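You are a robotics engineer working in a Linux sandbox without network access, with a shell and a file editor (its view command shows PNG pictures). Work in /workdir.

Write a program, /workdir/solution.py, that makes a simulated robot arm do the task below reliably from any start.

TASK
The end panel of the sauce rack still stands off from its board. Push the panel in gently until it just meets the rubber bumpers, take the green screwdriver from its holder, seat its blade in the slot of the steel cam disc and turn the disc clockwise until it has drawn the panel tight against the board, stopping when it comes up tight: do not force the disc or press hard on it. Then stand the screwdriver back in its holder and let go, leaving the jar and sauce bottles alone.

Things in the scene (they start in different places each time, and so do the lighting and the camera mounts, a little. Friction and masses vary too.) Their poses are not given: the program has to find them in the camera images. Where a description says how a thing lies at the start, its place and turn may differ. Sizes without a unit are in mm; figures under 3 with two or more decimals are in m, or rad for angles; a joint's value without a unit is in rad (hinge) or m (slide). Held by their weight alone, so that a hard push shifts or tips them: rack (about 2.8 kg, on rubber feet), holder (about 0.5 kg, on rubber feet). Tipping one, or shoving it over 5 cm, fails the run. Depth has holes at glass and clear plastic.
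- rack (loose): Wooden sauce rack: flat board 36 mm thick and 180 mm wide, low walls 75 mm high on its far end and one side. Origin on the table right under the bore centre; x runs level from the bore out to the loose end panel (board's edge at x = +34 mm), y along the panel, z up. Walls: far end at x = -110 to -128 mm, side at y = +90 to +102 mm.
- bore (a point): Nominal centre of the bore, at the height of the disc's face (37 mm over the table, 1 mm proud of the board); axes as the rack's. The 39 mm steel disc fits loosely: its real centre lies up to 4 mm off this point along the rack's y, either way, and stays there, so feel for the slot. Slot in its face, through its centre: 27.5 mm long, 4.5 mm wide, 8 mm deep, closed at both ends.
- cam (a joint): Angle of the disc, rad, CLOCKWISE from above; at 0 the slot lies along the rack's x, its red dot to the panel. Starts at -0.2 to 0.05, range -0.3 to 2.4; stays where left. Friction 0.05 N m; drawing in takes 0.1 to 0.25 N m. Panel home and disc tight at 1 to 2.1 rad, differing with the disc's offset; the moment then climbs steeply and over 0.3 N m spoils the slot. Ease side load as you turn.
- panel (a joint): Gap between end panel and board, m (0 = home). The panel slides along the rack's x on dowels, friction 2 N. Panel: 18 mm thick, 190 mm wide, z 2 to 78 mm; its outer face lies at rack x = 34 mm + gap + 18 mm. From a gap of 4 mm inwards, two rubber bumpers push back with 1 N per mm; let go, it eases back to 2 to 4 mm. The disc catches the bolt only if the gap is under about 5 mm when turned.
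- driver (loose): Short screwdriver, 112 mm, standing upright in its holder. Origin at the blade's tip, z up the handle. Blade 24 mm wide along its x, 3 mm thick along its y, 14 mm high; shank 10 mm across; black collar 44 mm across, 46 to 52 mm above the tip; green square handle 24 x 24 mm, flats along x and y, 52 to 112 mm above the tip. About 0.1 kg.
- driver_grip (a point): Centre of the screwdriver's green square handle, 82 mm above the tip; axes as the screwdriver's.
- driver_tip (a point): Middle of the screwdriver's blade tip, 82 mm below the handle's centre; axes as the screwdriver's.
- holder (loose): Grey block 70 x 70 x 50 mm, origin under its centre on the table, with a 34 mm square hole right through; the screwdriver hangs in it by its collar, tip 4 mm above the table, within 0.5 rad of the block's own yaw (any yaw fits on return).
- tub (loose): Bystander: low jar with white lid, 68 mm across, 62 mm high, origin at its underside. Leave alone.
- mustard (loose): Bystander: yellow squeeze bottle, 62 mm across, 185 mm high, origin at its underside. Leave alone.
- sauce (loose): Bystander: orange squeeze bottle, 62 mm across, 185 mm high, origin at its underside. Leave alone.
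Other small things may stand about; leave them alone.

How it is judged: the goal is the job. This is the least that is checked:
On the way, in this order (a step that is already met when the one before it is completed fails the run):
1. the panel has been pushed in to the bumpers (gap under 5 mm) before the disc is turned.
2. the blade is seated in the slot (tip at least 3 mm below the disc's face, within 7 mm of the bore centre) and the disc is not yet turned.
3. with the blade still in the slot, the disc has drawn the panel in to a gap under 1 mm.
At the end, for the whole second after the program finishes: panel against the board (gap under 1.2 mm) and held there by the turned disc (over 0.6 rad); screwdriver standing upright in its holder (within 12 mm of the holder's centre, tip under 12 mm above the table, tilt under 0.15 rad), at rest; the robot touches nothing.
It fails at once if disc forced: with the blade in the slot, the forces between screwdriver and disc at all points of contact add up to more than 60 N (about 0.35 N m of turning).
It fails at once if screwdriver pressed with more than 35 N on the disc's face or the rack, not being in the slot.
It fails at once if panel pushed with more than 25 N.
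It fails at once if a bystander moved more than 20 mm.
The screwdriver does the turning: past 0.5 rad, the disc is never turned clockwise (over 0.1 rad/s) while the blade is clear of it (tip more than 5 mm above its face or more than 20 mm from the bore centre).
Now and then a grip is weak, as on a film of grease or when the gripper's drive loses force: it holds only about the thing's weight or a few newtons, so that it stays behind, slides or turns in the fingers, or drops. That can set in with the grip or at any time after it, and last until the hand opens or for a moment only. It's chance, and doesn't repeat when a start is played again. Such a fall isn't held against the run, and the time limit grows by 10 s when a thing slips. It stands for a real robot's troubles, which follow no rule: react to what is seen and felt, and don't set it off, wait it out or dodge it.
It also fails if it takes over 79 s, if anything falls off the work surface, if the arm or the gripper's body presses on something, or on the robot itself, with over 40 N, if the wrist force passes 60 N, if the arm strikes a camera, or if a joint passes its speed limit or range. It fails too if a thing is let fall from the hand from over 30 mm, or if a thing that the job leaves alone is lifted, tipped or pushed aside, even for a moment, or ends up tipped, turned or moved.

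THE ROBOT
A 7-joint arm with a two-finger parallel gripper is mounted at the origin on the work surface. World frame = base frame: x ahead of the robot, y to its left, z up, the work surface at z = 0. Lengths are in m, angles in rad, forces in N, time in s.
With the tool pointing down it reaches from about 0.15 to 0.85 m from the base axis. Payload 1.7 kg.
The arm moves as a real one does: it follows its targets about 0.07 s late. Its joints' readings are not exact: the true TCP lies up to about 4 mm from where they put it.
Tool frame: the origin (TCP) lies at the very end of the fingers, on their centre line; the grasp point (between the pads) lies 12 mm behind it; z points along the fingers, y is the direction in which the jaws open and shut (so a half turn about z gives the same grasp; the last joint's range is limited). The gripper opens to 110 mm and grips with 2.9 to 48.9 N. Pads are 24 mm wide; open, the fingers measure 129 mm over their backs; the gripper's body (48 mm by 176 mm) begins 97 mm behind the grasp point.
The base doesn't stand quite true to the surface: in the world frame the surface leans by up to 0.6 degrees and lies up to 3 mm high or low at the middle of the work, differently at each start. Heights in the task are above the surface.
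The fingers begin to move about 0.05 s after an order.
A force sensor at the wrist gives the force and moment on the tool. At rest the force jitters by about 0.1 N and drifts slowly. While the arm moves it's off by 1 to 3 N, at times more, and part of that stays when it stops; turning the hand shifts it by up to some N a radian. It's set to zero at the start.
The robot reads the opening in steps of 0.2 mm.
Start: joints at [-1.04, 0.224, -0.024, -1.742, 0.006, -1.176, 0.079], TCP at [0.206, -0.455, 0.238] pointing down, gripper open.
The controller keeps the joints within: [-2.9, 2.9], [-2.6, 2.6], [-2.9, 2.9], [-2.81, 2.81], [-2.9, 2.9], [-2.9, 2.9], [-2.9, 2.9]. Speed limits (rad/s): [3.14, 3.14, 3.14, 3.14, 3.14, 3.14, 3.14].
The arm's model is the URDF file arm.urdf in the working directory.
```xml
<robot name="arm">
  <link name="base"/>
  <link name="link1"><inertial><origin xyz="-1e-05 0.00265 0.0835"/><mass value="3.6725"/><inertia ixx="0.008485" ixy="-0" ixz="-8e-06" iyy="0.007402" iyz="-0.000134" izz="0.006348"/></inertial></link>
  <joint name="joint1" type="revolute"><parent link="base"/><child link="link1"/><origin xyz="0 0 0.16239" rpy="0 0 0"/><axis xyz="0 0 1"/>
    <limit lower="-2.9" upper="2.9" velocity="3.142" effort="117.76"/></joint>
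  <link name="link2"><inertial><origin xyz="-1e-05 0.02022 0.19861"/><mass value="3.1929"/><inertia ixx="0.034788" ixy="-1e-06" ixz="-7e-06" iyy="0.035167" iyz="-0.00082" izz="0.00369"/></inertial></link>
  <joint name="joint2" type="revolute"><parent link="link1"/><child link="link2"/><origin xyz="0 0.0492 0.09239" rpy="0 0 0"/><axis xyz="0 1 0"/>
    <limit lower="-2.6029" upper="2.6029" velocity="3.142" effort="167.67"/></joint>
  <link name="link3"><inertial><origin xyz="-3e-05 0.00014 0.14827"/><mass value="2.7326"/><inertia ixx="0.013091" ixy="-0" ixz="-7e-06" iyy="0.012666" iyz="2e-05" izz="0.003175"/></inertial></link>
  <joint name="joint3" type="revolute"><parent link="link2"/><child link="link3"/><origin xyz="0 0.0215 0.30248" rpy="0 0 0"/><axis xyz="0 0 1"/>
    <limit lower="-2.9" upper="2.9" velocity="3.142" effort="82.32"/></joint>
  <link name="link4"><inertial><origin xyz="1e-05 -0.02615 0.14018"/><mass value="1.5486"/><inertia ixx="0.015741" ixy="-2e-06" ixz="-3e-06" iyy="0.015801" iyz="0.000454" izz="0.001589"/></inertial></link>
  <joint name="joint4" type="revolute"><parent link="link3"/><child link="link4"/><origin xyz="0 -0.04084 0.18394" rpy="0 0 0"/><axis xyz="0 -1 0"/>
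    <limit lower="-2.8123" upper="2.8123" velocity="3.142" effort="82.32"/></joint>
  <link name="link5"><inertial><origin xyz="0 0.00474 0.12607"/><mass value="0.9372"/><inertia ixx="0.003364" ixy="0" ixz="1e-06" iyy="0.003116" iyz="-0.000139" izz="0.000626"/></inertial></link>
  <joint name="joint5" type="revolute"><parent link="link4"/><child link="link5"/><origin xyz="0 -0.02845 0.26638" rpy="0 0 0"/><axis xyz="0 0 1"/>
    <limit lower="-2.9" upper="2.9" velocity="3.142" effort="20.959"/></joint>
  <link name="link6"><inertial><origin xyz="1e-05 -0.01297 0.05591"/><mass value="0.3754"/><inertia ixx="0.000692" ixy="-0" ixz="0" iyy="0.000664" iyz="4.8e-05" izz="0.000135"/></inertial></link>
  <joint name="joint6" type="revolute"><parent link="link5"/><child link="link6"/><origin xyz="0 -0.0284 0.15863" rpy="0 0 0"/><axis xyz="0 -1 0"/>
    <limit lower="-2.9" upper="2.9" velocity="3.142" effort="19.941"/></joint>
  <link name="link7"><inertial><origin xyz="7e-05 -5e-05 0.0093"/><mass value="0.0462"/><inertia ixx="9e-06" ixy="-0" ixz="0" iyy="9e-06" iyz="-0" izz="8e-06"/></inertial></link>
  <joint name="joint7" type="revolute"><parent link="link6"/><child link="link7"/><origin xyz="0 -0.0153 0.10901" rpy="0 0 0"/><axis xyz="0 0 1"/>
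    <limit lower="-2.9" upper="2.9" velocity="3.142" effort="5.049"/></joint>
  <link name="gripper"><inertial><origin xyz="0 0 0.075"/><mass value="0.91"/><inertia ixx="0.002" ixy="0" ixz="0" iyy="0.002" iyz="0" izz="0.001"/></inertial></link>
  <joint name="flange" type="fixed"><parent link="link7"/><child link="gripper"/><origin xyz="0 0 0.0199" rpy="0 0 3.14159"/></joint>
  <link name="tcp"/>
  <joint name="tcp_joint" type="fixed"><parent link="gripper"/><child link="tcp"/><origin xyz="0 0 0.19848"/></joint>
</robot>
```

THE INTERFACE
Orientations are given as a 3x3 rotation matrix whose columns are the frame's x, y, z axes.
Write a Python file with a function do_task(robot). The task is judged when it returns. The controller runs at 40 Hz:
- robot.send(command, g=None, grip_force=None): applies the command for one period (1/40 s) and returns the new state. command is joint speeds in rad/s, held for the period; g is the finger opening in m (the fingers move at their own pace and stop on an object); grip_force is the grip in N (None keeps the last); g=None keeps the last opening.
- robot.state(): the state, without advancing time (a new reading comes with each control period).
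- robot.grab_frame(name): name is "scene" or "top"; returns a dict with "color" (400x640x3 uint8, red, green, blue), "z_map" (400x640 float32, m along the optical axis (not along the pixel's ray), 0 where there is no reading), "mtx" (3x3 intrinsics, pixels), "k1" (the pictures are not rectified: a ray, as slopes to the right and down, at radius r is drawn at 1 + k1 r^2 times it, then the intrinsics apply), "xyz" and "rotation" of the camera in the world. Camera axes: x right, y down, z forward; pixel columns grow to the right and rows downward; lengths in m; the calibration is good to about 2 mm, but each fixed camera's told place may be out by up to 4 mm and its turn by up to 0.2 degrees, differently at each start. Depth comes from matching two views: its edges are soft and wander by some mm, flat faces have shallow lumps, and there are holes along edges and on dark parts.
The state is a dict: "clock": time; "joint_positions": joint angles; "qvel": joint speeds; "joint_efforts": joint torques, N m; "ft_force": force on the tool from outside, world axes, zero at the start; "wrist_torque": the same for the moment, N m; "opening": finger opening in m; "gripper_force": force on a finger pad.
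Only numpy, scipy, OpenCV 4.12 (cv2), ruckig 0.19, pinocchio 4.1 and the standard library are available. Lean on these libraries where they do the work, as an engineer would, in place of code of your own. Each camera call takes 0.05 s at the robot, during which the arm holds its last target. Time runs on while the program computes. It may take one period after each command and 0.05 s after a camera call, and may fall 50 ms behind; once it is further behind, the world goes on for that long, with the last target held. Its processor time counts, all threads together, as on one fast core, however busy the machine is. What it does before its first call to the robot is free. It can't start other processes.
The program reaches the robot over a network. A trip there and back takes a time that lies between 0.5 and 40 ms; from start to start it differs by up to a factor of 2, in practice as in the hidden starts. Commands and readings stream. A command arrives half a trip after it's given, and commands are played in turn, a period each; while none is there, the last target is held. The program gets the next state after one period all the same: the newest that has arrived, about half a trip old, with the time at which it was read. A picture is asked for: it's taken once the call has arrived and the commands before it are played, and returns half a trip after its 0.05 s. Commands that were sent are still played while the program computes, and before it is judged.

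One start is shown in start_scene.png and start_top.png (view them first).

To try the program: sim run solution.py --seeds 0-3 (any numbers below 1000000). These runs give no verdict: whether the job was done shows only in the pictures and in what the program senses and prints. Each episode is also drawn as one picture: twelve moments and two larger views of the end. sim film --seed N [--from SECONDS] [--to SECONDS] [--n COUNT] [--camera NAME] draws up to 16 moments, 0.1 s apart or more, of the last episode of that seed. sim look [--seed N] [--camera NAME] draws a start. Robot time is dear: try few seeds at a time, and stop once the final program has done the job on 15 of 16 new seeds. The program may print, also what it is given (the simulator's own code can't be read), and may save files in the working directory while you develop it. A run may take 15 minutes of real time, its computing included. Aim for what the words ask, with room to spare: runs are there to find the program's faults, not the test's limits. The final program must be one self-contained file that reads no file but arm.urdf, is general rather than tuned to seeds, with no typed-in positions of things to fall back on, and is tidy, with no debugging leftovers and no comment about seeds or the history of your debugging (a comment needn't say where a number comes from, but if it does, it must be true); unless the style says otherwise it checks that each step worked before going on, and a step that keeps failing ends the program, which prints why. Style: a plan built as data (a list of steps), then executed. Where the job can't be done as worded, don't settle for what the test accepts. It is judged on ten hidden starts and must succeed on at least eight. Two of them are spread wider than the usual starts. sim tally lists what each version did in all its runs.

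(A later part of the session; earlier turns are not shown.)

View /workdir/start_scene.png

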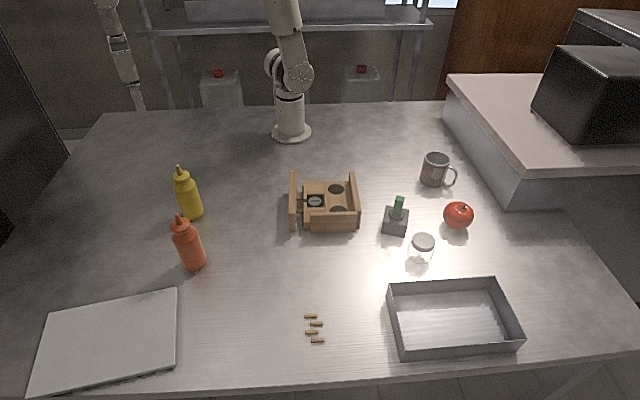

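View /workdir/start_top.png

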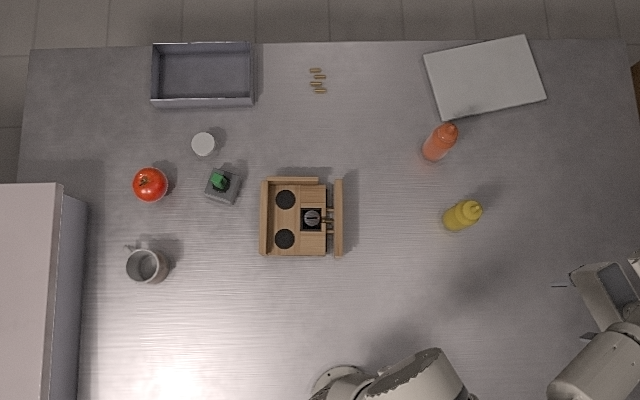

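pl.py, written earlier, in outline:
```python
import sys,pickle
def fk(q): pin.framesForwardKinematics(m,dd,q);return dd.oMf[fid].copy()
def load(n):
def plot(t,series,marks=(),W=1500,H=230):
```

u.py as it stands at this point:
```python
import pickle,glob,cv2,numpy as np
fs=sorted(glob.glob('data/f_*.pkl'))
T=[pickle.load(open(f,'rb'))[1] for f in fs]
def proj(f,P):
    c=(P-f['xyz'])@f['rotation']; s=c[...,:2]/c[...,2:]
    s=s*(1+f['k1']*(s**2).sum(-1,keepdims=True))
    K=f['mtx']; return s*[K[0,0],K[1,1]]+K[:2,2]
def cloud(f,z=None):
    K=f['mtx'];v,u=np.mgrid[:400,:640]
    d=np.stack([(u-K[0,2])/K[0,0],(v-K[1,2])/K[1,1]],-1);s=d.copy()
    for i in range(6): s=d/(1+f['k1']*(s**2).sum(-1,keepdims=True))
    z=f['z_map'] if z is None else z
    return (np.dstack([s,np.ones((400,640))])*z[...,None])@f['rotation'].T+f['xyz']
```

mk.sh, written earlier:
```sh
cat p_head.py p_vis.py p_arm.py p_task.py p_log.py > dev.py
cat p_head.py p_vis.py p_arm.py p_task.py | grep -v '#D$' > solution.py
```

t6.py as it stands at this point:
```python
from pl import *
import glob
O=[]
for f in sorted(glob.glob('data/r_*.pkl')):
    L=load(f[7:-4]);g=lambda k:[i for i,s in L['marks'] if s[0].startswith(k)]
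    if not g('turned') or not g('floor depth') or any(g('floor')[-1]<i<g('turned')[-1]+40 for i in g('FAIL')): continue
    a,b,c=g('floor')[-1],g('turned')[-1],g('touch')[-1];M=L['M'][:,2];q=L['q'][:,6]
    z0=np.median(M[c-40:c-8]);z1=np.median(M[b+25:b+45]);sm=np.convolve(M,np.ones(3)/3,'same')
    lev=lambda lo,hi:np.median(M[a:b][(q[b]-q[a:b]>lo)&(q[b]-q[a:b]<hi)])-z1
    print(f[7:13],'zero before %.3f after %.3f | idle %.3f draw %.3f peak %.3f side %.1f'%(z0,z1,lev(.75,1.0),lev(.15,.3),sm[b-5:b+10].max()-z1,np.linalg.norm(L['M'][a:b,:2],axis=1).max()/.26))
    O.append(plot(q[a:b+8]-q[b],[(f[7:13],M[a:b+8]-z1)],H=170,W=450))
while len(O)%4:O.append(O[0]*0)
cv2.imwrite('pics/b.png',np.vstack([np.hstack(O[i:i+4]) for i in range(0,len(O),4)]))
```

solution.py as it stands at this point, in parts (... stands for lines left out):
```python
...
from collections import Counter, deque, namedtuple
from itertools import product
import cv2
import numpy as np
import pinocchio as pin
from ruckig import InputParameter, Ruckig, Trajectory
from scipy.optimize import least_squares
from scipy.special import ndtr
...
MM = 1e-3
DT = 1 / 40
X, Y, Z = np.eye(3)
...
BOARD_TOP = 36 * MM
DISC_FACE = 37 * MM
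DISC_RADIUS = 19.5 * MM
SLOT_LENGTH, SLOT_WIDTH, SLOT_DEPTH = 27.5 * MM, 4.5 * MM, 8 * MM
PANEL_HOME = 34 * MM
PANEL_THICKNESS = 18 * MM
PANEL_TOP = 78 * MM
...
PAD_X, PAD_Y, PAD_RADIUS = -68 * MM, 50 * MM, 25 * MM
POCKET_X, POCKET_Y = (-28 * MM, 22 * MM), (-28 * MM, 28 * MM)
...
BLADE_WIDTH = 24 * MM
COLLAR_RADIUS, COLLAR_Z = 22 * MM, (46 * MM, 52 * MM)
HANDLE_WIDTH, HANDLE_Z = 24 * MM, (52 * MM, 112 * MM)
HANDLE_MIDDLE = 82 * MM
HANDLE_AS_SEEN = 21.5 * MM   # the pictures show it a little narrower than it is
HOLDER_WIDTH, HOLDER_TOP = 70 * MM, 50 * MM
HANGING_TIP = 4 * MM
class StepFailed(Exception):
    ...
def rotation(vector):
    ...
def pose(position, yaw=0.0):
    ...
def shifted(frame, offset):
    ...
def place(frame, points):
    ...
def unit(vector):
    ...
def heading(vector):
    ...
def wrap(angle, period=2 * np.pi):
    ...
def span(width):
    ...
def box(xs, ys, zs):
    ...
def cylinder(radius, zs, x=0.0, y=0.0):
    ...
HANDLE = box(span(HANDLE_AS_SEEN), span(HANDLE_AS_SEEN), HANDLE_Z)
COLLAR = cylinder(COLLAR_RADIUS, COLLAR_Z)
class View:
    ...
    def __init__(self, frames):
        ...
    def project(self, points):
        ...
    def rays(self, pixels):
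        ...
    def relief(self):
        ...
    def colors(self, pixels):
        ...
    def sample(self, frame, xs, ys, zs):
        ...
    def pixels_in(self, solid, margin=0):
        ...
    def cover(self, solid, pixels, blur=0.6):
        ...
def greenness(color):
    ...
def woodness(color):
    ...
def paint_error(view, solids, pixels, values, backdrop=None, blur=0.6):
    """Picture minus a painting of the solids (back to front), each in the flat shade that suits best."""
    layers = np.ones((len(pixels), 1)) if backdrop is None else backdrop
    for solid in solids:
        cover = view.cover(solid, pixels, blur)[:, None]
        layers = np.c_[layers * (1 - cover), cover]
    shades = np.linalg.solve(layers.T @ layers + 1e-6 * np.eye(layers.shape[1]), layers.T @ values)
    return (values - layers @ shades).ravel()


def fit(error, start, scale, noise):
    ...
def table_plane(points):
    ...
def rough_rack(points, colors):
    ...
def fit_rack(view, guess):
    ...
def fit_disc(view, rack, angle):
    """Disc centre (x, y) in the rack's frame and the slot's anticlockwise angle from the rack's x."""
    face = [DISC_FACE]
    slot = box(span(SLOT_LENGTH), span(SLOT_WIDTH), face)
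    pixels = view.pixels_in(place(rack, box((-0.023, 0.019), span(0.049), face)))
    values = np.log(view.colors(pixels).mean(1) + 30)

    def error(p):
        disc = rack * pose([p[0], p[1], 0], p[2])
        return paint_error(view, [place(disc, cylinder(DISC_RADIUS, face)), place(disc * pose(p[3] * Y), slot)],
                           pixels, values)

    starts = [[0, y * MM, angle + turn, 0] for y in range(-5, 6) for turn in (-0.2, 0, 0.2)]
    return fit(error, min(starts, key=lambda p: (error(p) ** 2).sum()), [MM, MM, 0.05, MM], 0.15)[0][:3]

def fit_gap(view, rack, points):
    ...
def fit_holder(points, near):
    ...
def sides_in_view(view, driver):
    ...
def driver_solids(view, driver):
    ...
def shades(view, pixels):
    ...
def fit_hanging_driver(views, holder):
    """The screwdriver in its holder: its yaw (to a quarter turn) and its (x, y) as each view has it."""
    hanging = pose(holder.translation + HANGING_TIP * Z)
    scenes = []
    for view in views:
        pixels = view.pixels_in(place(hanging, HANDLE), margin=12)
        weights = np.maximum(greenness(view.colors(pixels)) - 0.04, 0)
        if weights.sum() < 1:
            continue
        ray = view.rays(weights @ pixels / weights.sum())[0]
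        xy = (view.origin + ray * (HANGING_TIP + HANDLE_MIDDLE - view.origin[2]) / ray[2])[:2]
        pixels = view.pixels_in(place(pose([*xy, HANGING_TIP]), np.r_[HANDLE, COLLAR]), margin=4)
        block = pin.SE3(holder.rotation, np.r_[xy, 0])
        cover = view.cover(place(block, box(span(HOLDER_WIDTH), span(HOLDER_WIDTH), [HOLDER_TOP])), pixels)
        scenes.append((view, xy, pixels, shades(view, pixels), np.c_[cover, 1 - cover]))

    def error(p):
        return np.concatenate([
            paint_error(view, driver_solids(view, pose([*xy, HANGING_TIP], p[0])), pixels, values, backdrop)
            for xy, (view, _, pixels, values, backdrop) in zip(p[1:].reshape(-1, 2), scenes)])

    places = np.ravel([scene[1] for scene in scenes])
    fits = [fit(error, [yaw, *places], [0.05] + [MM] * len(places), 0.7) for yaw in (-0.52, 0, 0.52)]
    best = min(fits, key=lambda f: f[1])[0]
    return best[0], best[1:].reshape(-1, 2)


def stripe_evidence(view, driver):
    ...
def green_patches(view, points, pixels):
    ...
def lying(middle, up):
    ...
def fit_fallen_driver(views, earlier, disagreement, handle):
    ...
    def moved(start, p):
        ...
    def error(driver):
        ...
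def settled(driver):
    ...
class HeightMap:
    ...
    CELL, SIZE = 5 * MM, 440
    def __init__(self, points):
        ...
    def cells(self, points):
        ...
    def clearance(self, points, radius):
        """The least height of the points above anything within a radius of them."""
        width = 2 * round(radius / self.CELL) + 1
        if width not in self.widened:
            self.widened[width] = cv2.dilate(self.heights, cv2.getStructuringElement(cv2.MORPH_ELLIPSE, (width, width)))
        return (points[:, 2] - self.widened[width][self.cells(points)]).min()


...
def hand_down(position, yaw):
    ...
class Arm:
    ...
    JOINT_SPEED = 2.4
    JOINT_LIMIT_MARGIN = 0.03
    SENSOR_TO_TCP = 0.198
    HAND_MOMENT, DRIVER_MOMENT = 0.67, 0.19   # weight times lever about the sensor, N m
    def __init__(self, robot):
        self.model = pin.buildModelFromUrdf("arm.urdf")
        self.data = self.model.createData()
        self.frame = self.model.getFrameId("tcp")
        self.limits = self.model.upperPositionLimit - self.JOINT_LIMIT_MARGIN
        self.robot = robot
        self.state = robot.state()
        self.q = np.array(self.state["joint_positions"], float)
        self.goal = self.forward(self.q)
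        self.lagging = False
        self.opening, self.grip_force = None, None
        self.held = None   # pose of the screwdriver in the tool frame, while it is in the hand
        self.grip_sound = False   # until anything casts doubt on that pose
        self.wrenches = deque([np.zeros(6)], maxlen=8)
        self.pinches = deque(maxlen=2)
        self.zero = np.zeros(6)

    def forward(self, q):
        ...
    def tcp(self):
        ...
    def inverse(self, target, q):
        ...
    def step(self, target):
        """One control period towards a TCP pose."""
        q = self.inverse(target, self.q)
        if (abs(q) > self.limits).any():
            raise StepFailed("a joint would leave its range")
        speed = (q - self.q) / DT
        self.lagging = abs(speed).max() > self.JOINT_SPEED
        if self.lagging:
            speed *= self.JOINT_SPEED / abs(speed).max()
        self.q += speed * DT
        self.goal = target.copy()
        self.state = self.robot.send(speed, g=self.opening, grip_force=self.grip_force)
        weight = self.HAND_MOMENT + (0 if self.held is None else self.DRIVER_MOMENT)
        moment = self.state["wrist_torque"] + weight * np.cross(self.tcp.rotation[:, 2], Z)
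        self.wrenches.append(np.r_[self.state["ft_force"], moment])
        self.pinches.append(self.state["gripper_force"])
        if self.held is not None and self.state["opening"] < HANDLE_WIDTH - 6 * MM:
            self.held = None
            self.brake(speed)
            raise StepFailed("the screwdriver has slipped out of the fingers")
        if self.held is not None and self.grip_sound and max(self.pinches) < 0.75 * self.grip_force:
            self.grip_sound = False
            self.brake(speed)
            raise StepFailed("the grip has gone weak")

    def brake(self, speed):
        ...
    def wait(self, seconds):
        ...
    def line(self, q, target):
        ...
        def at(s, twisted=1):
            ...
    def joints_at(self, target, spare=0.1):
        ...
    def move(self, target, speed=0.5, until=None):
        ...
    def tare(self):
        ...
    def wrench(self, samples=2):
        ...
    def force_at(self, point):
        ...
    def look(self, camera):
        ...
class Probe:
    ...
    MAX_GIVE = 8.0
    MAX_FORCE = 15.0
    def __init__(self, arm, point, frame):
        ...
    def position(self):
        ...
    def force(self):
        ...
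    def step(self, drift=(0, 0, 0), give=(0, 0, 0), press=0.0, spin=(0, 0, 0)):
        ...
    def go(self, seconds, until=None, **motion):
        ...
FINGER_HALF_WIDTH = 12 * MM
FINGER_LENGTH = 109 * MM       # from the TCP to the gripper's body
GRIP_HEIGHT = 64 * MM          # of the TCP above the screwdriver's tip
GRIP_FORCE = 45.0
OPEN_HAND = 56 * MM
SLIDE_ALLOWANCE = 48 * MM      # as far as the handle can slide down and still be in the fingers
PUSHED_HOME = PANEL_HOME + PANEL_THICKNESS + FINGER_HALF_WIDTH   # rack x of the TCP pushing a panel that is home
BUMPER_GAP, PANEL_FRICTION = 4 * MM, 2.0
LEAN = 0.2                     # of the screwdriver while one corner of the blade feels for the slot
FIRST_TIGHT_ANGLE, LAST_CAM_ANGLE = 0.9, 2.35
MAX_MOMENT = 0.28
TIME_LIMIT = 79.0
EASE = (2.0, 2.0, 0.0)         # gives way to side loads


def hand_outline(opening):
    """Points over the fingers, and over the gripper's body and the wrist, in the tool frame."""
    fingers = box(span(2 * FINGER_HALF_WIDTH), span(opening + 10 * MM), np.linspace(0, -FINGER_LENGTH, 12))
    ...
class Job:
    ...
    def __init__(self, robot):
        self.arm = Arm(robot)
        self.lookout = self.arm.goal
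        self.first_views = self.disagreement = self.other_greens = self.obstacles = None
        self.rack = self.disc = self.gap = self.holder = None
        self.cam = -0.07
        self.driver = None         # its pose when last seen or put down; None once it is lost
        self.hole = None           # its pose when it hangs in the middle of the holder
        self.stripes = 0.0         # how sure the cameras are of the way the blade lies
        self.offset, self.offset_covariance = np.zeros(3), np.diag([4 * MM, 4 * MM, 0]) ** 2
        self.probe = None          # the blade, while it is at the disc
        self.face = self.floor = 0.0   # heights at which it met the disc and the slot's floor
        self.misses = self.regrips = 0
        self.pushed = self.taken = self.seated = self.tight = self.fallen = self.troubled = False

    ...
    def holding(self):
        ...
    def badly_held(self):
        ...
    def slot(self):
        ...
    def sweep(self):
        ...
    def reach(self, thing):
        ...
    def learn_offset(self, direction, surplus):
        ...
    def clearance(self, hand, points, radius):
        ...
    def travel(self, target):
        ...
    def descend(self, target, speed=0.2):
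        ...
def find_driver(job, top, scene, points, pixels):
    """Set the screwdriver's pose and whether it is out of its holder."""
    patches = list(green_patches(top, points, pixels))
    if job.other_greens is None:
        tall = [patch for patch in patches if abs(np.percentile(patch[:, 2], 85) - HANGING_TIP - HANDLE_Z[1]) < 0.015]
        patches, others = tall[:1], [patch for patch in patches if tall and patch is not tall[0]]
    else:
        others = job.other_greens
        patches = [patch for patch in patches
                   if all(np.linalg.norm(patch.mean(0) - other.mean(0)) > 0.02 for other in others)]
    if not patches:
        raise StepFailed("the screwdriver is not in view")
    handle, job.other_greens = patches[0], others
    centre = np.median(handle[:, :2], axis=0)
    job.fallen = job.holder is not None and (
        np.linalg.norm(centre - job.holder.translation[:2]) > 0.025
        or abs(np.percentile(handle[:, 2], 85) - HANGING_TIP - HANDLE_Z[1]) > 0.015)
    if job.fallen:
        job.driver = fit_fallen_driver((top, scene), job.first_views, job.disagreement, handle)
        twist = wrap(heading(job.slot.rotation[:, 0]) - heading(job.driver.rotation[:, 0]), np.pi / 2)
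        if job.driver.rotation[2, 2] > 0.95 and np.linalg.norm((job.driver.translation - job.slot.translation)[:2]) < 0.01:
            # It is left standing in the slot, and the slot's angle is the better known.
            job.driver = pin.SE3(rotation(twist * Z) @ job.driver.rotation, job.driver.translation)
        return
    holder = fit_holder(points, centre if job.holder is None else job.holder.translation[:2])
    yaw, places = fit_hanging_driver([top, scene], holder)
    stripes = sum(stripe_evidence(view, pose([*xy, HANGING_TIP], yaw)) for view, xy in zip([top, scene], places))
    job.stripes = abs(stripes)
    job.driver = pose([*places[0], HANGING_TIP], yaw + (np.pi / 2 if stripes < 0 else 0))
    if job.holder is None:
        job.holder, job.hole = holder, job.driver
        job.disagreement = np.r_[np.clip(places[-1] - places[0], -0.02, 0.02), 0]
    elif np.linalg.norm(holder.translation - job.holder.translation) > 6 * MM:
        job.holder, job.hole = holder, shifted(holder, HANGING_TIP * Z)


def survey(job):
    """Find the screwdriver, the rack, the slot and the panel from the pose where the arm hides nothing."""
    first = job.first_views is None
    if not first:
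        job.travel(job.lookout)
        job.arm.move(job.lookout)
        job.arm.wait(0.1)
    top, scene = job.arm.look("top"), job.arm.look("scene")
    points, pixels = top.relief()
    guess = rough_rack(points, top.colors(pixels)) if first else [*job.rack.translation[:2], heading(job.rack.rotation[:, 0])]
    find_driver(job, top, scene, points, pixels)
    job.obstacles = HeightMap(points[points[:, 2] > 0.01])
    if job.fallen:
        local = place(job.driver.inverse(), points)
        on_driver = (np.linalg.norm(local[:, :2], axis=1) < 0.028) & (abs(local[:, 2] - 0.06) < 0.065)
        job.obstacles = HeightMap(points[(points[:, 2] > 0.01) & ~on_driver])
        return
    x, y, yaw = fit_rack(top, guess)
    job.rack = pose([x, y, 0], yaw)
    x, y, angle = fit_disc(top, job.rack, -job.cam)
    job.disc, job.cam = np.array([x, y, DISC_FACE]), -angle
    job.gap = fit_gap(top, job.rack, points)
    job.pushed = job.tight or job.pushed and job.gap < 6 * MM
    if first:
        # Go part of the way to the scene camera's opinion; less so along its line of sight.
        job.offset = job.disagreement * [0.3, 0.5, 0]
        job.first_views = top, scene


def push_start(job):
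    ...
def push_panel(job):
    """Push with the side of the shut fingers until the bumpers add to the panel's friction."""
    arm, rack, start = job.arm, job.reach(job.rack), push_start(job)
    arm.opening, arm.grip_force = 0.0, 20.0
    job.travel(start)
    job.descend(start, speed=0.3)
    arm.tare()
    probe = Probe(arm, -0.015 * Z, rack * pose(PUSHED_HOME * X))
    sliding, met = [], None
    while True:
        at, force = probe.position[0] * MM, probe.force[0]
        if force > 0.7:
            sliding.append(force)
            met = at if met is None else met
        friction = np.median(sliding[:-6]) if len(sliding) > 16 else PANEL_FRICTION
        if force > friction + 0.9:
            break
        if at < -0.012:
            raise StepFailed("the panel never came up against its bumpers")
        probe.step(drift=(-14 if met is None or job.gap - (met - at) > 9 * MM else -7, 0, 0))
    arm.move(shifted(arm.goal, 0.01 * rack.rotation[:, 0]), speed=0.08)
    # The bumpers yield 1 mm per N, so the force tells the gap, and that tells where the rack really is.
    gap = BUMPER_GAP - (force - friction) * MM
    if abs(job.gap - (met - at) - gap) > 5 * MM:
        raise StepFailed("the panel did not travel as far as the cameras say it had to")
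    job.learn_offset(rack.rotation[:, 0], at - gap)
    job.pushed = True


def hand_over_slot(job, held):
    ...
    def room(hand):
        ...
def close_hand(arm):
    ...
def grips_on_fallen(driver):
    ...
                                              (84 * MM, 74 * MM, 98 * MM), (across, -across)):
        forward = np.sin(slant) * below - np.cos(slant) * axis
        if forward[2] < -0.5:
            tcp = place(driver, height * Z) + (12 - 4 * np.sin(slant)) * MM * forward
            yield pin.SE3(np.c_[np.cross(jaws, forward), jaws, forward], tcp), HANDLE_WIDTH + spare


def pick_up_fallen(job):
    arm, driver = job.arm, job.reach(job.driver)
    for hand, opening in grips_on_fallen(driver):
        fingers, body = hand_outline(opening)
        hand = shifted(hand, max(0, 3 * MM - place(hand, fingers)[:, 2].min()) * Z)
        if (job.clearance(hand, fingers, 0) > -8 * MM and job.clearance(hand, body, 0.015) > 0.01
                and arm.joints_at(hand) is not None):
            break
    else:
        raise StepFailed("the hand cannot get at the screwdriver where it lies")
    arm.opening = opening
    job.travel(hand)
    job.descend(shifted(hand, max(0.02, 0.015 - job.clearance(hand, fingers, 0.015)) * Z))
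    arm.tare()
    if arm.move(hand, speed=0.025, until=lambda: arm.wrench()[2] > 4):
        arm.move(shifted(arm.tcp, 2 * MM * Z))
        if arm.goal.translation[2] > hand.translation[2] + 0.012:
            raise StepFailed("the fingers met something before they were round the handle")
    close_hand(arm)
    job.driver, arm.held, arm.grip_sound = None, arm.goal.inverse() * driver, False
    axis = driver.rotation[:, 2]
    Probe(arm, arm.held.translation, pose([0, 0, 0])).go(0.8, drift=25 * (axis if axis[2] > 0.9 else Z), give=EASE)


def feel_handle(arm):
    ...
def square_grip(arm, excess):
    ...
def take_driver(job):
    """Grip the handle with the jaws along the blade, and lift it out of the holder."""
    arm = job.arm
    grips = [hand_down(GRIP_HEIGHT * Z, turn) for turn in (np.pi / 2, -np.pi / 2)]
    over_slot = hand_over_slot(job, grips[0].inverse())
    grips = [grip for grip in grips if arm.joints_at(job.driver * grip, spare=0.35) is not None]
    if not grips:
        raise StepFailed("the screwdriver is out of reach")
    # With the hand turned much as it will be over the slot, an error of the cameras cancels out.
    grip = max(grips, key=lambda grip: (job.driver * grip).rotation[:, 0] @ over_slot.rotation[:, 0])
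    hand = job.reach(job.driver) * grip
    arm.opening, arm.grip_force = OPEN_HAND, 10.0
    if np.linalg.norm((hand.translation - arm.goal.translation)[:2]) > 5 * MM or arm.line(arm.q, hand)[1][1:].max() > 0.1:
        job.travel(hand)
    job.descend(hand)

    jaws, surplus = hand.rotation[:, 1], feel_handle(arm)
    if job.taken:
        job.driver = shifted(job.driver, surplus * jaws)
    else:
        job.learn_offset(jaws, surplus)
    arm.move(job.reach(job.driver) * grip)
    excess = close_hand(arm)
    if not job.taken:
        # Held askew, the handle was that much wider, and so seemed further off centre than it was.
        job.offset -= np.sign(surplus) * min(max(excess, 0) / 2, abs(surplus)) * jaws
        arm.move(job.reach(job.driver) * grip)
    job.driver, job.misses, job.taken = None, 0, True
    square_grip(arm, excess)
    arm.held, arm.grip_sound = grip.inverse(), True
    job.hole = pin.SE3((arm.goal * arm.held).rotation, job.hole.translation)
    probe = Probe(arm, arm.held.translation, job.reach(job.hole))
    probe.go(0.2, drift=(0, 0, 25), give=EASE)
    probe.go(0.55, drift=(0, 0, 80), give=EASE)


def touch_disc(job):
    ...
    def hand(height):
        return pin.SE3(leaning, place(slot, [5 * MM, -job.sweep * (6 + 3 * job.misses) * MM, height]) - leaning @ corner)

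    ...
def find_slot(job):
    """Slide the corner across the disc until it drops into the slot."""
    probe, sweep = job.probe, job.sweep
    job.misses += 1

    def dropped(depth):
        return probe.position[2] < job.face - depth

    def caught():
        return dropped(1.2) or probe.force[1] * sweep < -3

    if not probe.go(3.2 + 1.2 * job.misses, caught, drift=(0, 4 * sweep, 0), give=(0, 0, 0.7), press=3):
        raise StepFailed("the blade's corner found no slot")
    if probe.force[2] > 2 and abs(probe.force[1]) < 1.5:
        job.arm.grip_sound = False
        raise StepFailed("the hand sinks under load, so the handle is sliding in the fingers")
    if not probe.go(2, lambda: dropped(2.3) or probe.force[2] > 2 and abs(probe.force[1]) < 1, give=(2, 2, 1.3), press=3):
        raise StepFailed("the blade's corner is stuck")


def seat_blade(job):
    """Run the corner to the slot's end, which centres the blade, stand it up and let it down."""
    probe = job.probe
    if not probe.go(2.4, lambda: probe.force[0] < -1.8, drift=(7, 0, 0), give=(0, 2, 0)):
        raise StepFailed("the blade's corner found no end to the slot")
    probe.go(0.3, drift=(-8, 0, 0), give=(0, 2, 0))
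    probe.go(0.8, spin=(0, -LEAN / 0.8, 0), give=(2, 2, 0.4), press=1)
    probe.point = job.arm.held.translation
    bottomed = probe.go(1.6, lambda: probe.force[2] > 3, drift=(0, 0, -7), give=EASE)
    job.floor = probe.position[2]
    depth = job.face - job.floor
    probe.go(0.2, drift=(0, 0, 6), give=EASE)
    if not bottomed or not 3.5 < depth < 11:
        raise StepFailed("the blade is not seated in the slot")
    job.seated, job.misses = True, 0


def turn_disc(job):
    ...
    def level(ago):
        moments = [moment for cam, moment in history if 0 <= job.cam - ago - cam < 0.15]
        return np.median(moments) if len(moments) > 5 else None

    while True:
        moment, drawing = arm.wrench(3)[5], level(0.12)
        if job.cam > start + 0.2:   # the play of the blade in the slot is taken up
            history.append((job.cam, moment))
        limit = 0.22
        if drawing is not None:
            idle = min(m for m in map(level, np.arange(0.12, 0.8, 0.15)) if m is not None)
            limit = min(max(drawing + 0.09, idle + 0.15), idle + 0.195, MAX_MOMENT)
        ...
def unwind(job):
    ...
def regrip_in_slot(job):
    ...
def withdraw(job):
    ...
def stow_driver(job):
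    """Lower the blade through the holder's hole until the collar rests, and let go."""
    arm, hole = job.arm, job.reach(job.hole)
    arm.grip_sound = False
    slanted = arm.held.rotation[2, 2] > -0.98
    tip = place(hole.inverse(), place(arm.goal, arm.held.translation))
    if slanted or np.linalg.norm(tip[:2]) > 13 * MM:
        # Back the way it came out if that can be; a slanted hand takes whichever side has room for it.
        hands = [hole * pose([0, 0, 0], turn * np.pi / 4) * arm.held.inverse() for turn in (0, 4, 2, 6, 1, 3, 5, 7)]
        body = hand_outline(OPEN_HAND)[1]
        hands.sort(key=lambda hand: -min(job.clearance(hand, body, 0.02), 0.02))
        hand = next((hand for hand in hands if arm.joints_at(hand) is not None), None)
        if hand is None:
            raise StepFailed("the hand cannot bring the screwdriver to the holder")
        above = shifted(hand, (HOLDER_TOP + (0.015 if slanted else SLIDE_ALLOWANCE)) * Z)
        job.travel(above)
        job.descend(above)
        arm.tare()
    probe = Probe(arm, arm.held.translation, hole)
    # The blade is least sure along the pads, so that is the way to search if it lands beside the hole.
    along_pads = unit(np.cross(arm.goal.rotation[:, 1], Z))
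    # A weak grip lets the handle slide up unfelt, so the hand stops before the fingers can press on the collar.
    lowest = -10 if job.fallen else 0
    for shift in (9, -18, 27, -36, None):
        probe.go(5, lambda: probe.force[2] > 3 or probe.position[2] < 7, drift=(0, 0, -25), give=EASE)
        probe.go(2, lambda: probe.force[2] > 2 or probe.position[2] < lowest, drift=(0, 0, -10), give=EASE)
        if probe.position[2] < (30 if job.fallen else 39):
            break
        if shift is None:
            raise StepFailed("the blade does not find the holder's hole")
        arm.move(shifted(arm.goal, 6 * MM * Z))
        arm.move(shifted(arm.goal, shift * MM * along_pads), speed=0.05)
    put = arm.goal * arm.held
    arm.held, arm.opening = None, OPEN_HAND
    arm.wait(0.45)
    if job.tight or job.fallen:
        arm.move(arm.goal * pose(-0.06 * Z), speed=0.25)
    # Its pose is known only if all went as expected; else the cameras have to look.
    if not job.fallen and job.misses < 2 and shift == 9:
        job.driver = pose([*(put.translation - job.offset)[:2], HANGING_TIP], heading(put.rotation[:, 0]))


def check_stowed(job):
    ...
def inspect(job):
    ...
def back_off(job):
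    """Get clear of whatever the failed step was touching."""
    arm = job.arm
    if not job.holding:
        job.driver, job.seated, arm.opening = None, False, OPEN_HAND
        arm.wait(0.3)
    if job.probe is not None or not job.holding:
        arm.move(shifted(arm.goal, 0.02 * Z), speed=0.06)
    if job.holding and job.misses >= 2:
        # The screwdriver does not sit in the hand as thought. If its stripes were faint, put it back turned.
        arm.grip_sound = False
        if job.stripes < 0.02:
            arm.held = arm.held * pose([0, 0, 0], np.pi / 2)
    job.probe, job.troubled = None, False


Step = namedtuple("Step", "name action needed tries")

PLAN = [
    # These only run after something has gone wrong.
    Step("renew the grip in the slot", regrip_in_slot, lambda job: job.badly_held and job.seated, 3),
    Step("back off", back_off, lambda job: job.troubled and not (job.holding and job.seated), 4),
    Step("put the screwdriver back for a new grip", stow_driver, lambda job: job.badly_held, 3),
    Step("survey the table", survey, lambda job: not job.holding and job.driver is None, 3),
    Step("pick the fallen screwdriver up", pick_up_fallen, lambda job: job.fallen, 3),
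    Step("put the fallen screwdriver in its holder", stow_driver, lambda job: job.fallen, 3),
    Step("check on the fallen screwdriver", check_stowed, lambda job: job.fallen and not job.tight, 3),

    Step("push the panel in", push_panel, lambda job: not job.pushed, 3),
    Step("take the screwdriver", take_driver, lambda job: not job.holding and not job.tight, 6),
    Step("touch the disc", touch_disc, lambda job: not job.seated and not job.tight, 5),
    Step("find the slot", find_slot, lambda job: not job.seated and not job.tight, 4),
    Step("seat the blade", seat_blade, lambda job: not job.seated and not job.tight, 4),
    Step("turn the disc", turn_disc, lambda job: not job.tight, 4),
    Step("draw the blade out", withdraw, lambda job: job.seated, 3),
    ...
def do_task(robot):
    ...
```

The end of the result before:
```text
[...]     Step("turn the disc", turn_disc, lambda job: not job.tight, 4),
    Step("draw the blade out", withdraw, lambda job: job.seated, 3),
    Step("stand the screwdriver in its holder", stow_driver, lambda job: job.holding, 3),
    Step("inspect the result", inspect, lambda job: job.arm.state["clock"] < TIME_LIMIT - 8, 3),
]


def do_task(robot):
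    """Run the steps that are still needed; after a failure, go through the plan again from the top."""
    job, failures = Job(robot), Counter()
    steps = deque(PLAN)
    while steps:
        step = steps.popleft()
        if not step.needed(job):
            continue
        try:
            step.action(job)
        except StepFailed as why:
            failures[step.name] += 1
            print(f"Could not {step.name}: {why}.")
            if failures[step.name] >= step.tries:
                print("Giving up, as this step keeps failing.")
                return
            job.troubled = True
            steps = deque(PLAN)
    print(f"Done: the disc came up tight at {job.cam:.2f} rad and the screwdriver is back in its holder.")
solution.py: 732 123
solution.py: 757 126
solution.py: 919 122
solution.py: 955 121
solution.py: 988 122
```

```bash
cd /workdir; python3 - <<'E'
def rep(a,b):
    global s
    assert a in s,a
    s=s.replace(a,b)
s=open('p_task.py').read()
rep("idle = min(m for m in map(level, np.arange(0.12, 0.8, 0.15)) if m is not None)","idle = min(MAX_IDLE_MOMENT, *(m for m in map(level, np.arange(0.12, 0.8, 0.15)) if m is not None))")
rep("MAX_MOMENT = 0.28\n","MAX_IDLE_MOMENT = 0.075\n")
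rep(", idle + 0.195, MAX_MOMENT)",", idle + 0.195)")
rep('''        friction = np.median(sliding[:-6]) if len(sliding) > 16 else PANEL_FRICTION
        if force > friction + 0.9:
''','''        friction = np.median(sliding[:-6]) if len(sliding) > 16 else PANEL_FRICTION
        near = met is not None and job.gap - (met - at) < 9 * MM
        if force > friction + (0.9 if near else 3.0):
''')
rep("-14 if met is None or job.gap - (met - at) > 9 * MM else -7","-7 if near else -14")
rep("    if slanted or np.linalg.norm(tip[:2]) > 13 * MM:\n","""    off_centre = np.linalg.norm(tip[:2])
    lined_up = off_centre < (15 * MM if tip[2] < HOLDER_TOP - 5 * MM else 3 * MM) and tip[2] < 0.1
    if slanted or not lined_up:
""")
rep("        self.cam = -0.07\n","        self.cam = 0.0             # the disc's angle\n")
rep("not 3.5 < depth < 11:","not 3.5 < depth < SLOT_DEPTH / MM + 3:")
rep("    # These only run after something has gone wrong.\n","    # Get to a known state. At the start that takes only the survey; the rest is for when a step has failed.\n")
rep('''
    Step("push the panel in"''','''    # The job itself.
    Step("push the panel in"''')
rep('''        if job.driver.rotation[2, 2] > 0.95 and np.linalg.norm((job.driver.translation - job.slot.translation)[:2]) < 0.01:
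''','''        from_slot = np.linalg.norm((job.driver.translation - job.slot.translation)[:2])
        if job.driver.rotation[2, 2] > 0.95 and from_slot < 0.01:
''')
rep('''    guess = rough_rack(points, top.colors(pixels)) if first else [*job.rack.translation[:2], heading(job.rack.rotation[:, 0])]
''','')
rep('''    x, y, yaw = fit_rack(top, guess)
''','''    if first:
        guess = rough_rack(points, top.colors(pixels))
    else:
        guess = [*job.rack.translation[:2], heading(job.rack.rotation[:, 0])]
    x, y, yaw = fit_rack(top, guess)
''')
rep('''    if np.linalg.norm((hand.translation - arm.goal.translation)[:2]) > 5 * MM or arm.line(arm.q, hand)[1][1:].max() > 0.1:
''','''    aside = np.linalg.norm((hand.translation - arm.goal.translation)[:2])
    if aside > 5 * MM or arm.line(arm.q, hand)[1][1:].max() > 0.1:
''')
rep('''        return pin.SE3(leaning, place(slot, [5 * MM, -job.sweep * (6 + 3 * job.misses) * MM, height]) - leaning @ corner)
''','''        beside = -job.sweep * (6 + 3 * job.misses) * MM
        return pin.SE3(leaning, place(slot, [5 * MM, beside, height]) - leaning @ corner)
''')
rep('''    if not probe.go(2, lambda: dropped(2.3) or probe.force[2] > 2 and abs(probe.force[1]) < 1, give=(2, 2, 1.3), press=3):
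''','''    if not probe.go(2, sunk, give=(2, 2, 1.3), press=3):
''')
rep('''    if not probe.go(3.2 +''','''    def sunk():
        return dropped(2.3) or (probe.force[2] > 2 and abs(probe.force[1]) < 1)

    if not probe.go(3.2 +''')
rep("job.tight or job.pushed and job.gap < 6 * MM","job.tight or (job.pushed and job.gap < 6 * MM)")
rep("def pick_up_fallen(job):\n",'def pick_up_fallen(job):\n    """Take the first grip on the fallen screwdriver that has room and that the arm can reach."""\n')
rep("self.driver = None         # its pose","self.driver = None         # the screwdriver's pose")
rep("        self.probe = None          # the blade, while it is at the disc\n","        self.probe = None          # the blade, while it is at the disc\n")
open('p_task.py','w').write(s)
s=open('p_vis.py').read()
rep("    shades = np.linalg.solve","    paints = np.linalg.solve");rep("layers @ shades","layers @ paints")
rep('''        weights = np.maximum(greenness(view.colors(pixels)) - 0.04, 0)
        if weights.sum() < 1:
            continue
''','''        green = greenness(view.colors(pixels))
        if green.max() < 0.035:   # lost in glare
            continue
        weights = np.maximum(green - green.max() / 3, 0)
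''')
rep('''    def error(p):
        disc = rack''','''    def error(p):
        # The last parameter lets the slot's dark streak shift sideways, as it does when seen at a slant.
        disc = rack''')
rep('''            self.widened[width] = cv2.dilate(self.heights, cv2.getStructuringElement(cv2.MORPH_ELLIPSE, (width, width)))
''','''            disc = cv2.getStructuringElement(cv2.MORPH_ELLIPSE, (width, width))
            self.widened[width] = cv2.dilate(self.heights, disc)
''')
open('p_vis.py','w').write(s)
s=open('p_arm.py').read()
rep("0.75 * self.grip_force","0.82 * self.grip_force")
rep("self.grip_sound = False   # until anything casts doubt on that pose","self.grip_sound = False   # true from a good grip until something casts doubt on it")
open('p_arm.py','w').write(s)
E
echo 'FAULTS={}' > faults.py; sh mk.sh; awk 'length>120{print FNR}' solution.py; grep -n 'mark(\|_r\.' solution.py | grep -v 'np\.r_'
python3 - <<'E'
from pl import *
import glob
for f in sorted(glob.glob('data/r_*.pkl')):
    L=load(f[7:-4]);g=lambda k:[i for i,s in L['marks'] if s[0].startswith(k)]
    if g('turned') and g('centre'): print(round(L['gf'][g('centre')[-1]+3:g('landed')[-1] if g('landed') else None].min(),1),end=' ')
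E
cat > t8.py <<'E'
exec(open('solution.py').read())
from u import T,fs
class R:
    def __init__(s,t): s.t=t
    def state(s): return dict(joint_positions=np.array([-1.04, 0.224, -0.024, -1.742, 0.006, -1.176, 0.079]))
    def grab_frame(s,n): return s.t[n][0]
for t,f in zip(T,fs):
    j=Job(R(t));survey(j);push_start(j);print(f[7:13],'%.2f %.2f %.3f |'%(j.cam,wrap(heading(j.driver.rotation[:,0]),np.pi),j.stripes),end=' ')
E
echo; OMP_NUM_THREADS=1 python3 t8.py
```

```text
45.0 44.9 44.9 44.9 0.0 43.8 44.9 44.6 0.0 43.5 45.0 0.0 0.0 44.6 0.1 0.0 45.0 0.0 0.0 44.6 44.3 44.2 45.0 44.9 0.0 45.0 45.0 45.0 45.0 0.0 0.0 44.9 44.4 44.9 0.0 0.0 0.0 0.0 
136809 -0.08 0.63 0.067 | 196584 -0.05 -0.48 0.049 | 232868 -0.15 0.07 0.094 | 242587 -0.15 0.03 0.061 | 250961 -0.10 -0.20 0.086 | 271838 0.02 -0.30 0.090 | 295248 -0.09 0.16 0.070 | 298022 -0.05 0.11 0.035 | 309253 -0.10 0.47 0.049 | 311249 -0.15 -0.59 0.048 | 316069 0.00 0.41 0.076 | 320439 -0.06 -0.34 0.087 | 328679 -0.10 -0.26 0.083 | 336672 -0.06 -0.44 0.078 | 351861 -0.01 0.59 0.067 | 363741 -0.02 -1.01 0.066 | 372255 0.06 0.68 0.030 | 382324 0.01 -0.09 0.081 | 384404 -0.06 0.39 0.067 | 396850 0.01 -0.02 0.054 | 460423 -0.10 0.96 0.079 | 466515 -0.06 -0.04 0.052 | 468183 -0.15 0.08 0.089 | 470269 -0.10 0.07 0.057 | 555134 -0.11 0.29 0.074 | 571481 -0.13 -0.38 0.067 | 574476 -0.10 0.34 0.059 | 613227 -0.05 -0.12 0.053 | 623495 -0.19 -0.61 0.060 | 635549 -0.06 -0.84 0.059 | 659299 -0.13 -0.18 0.013 | 675588 -0.11 -0.45 0.033 |
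```

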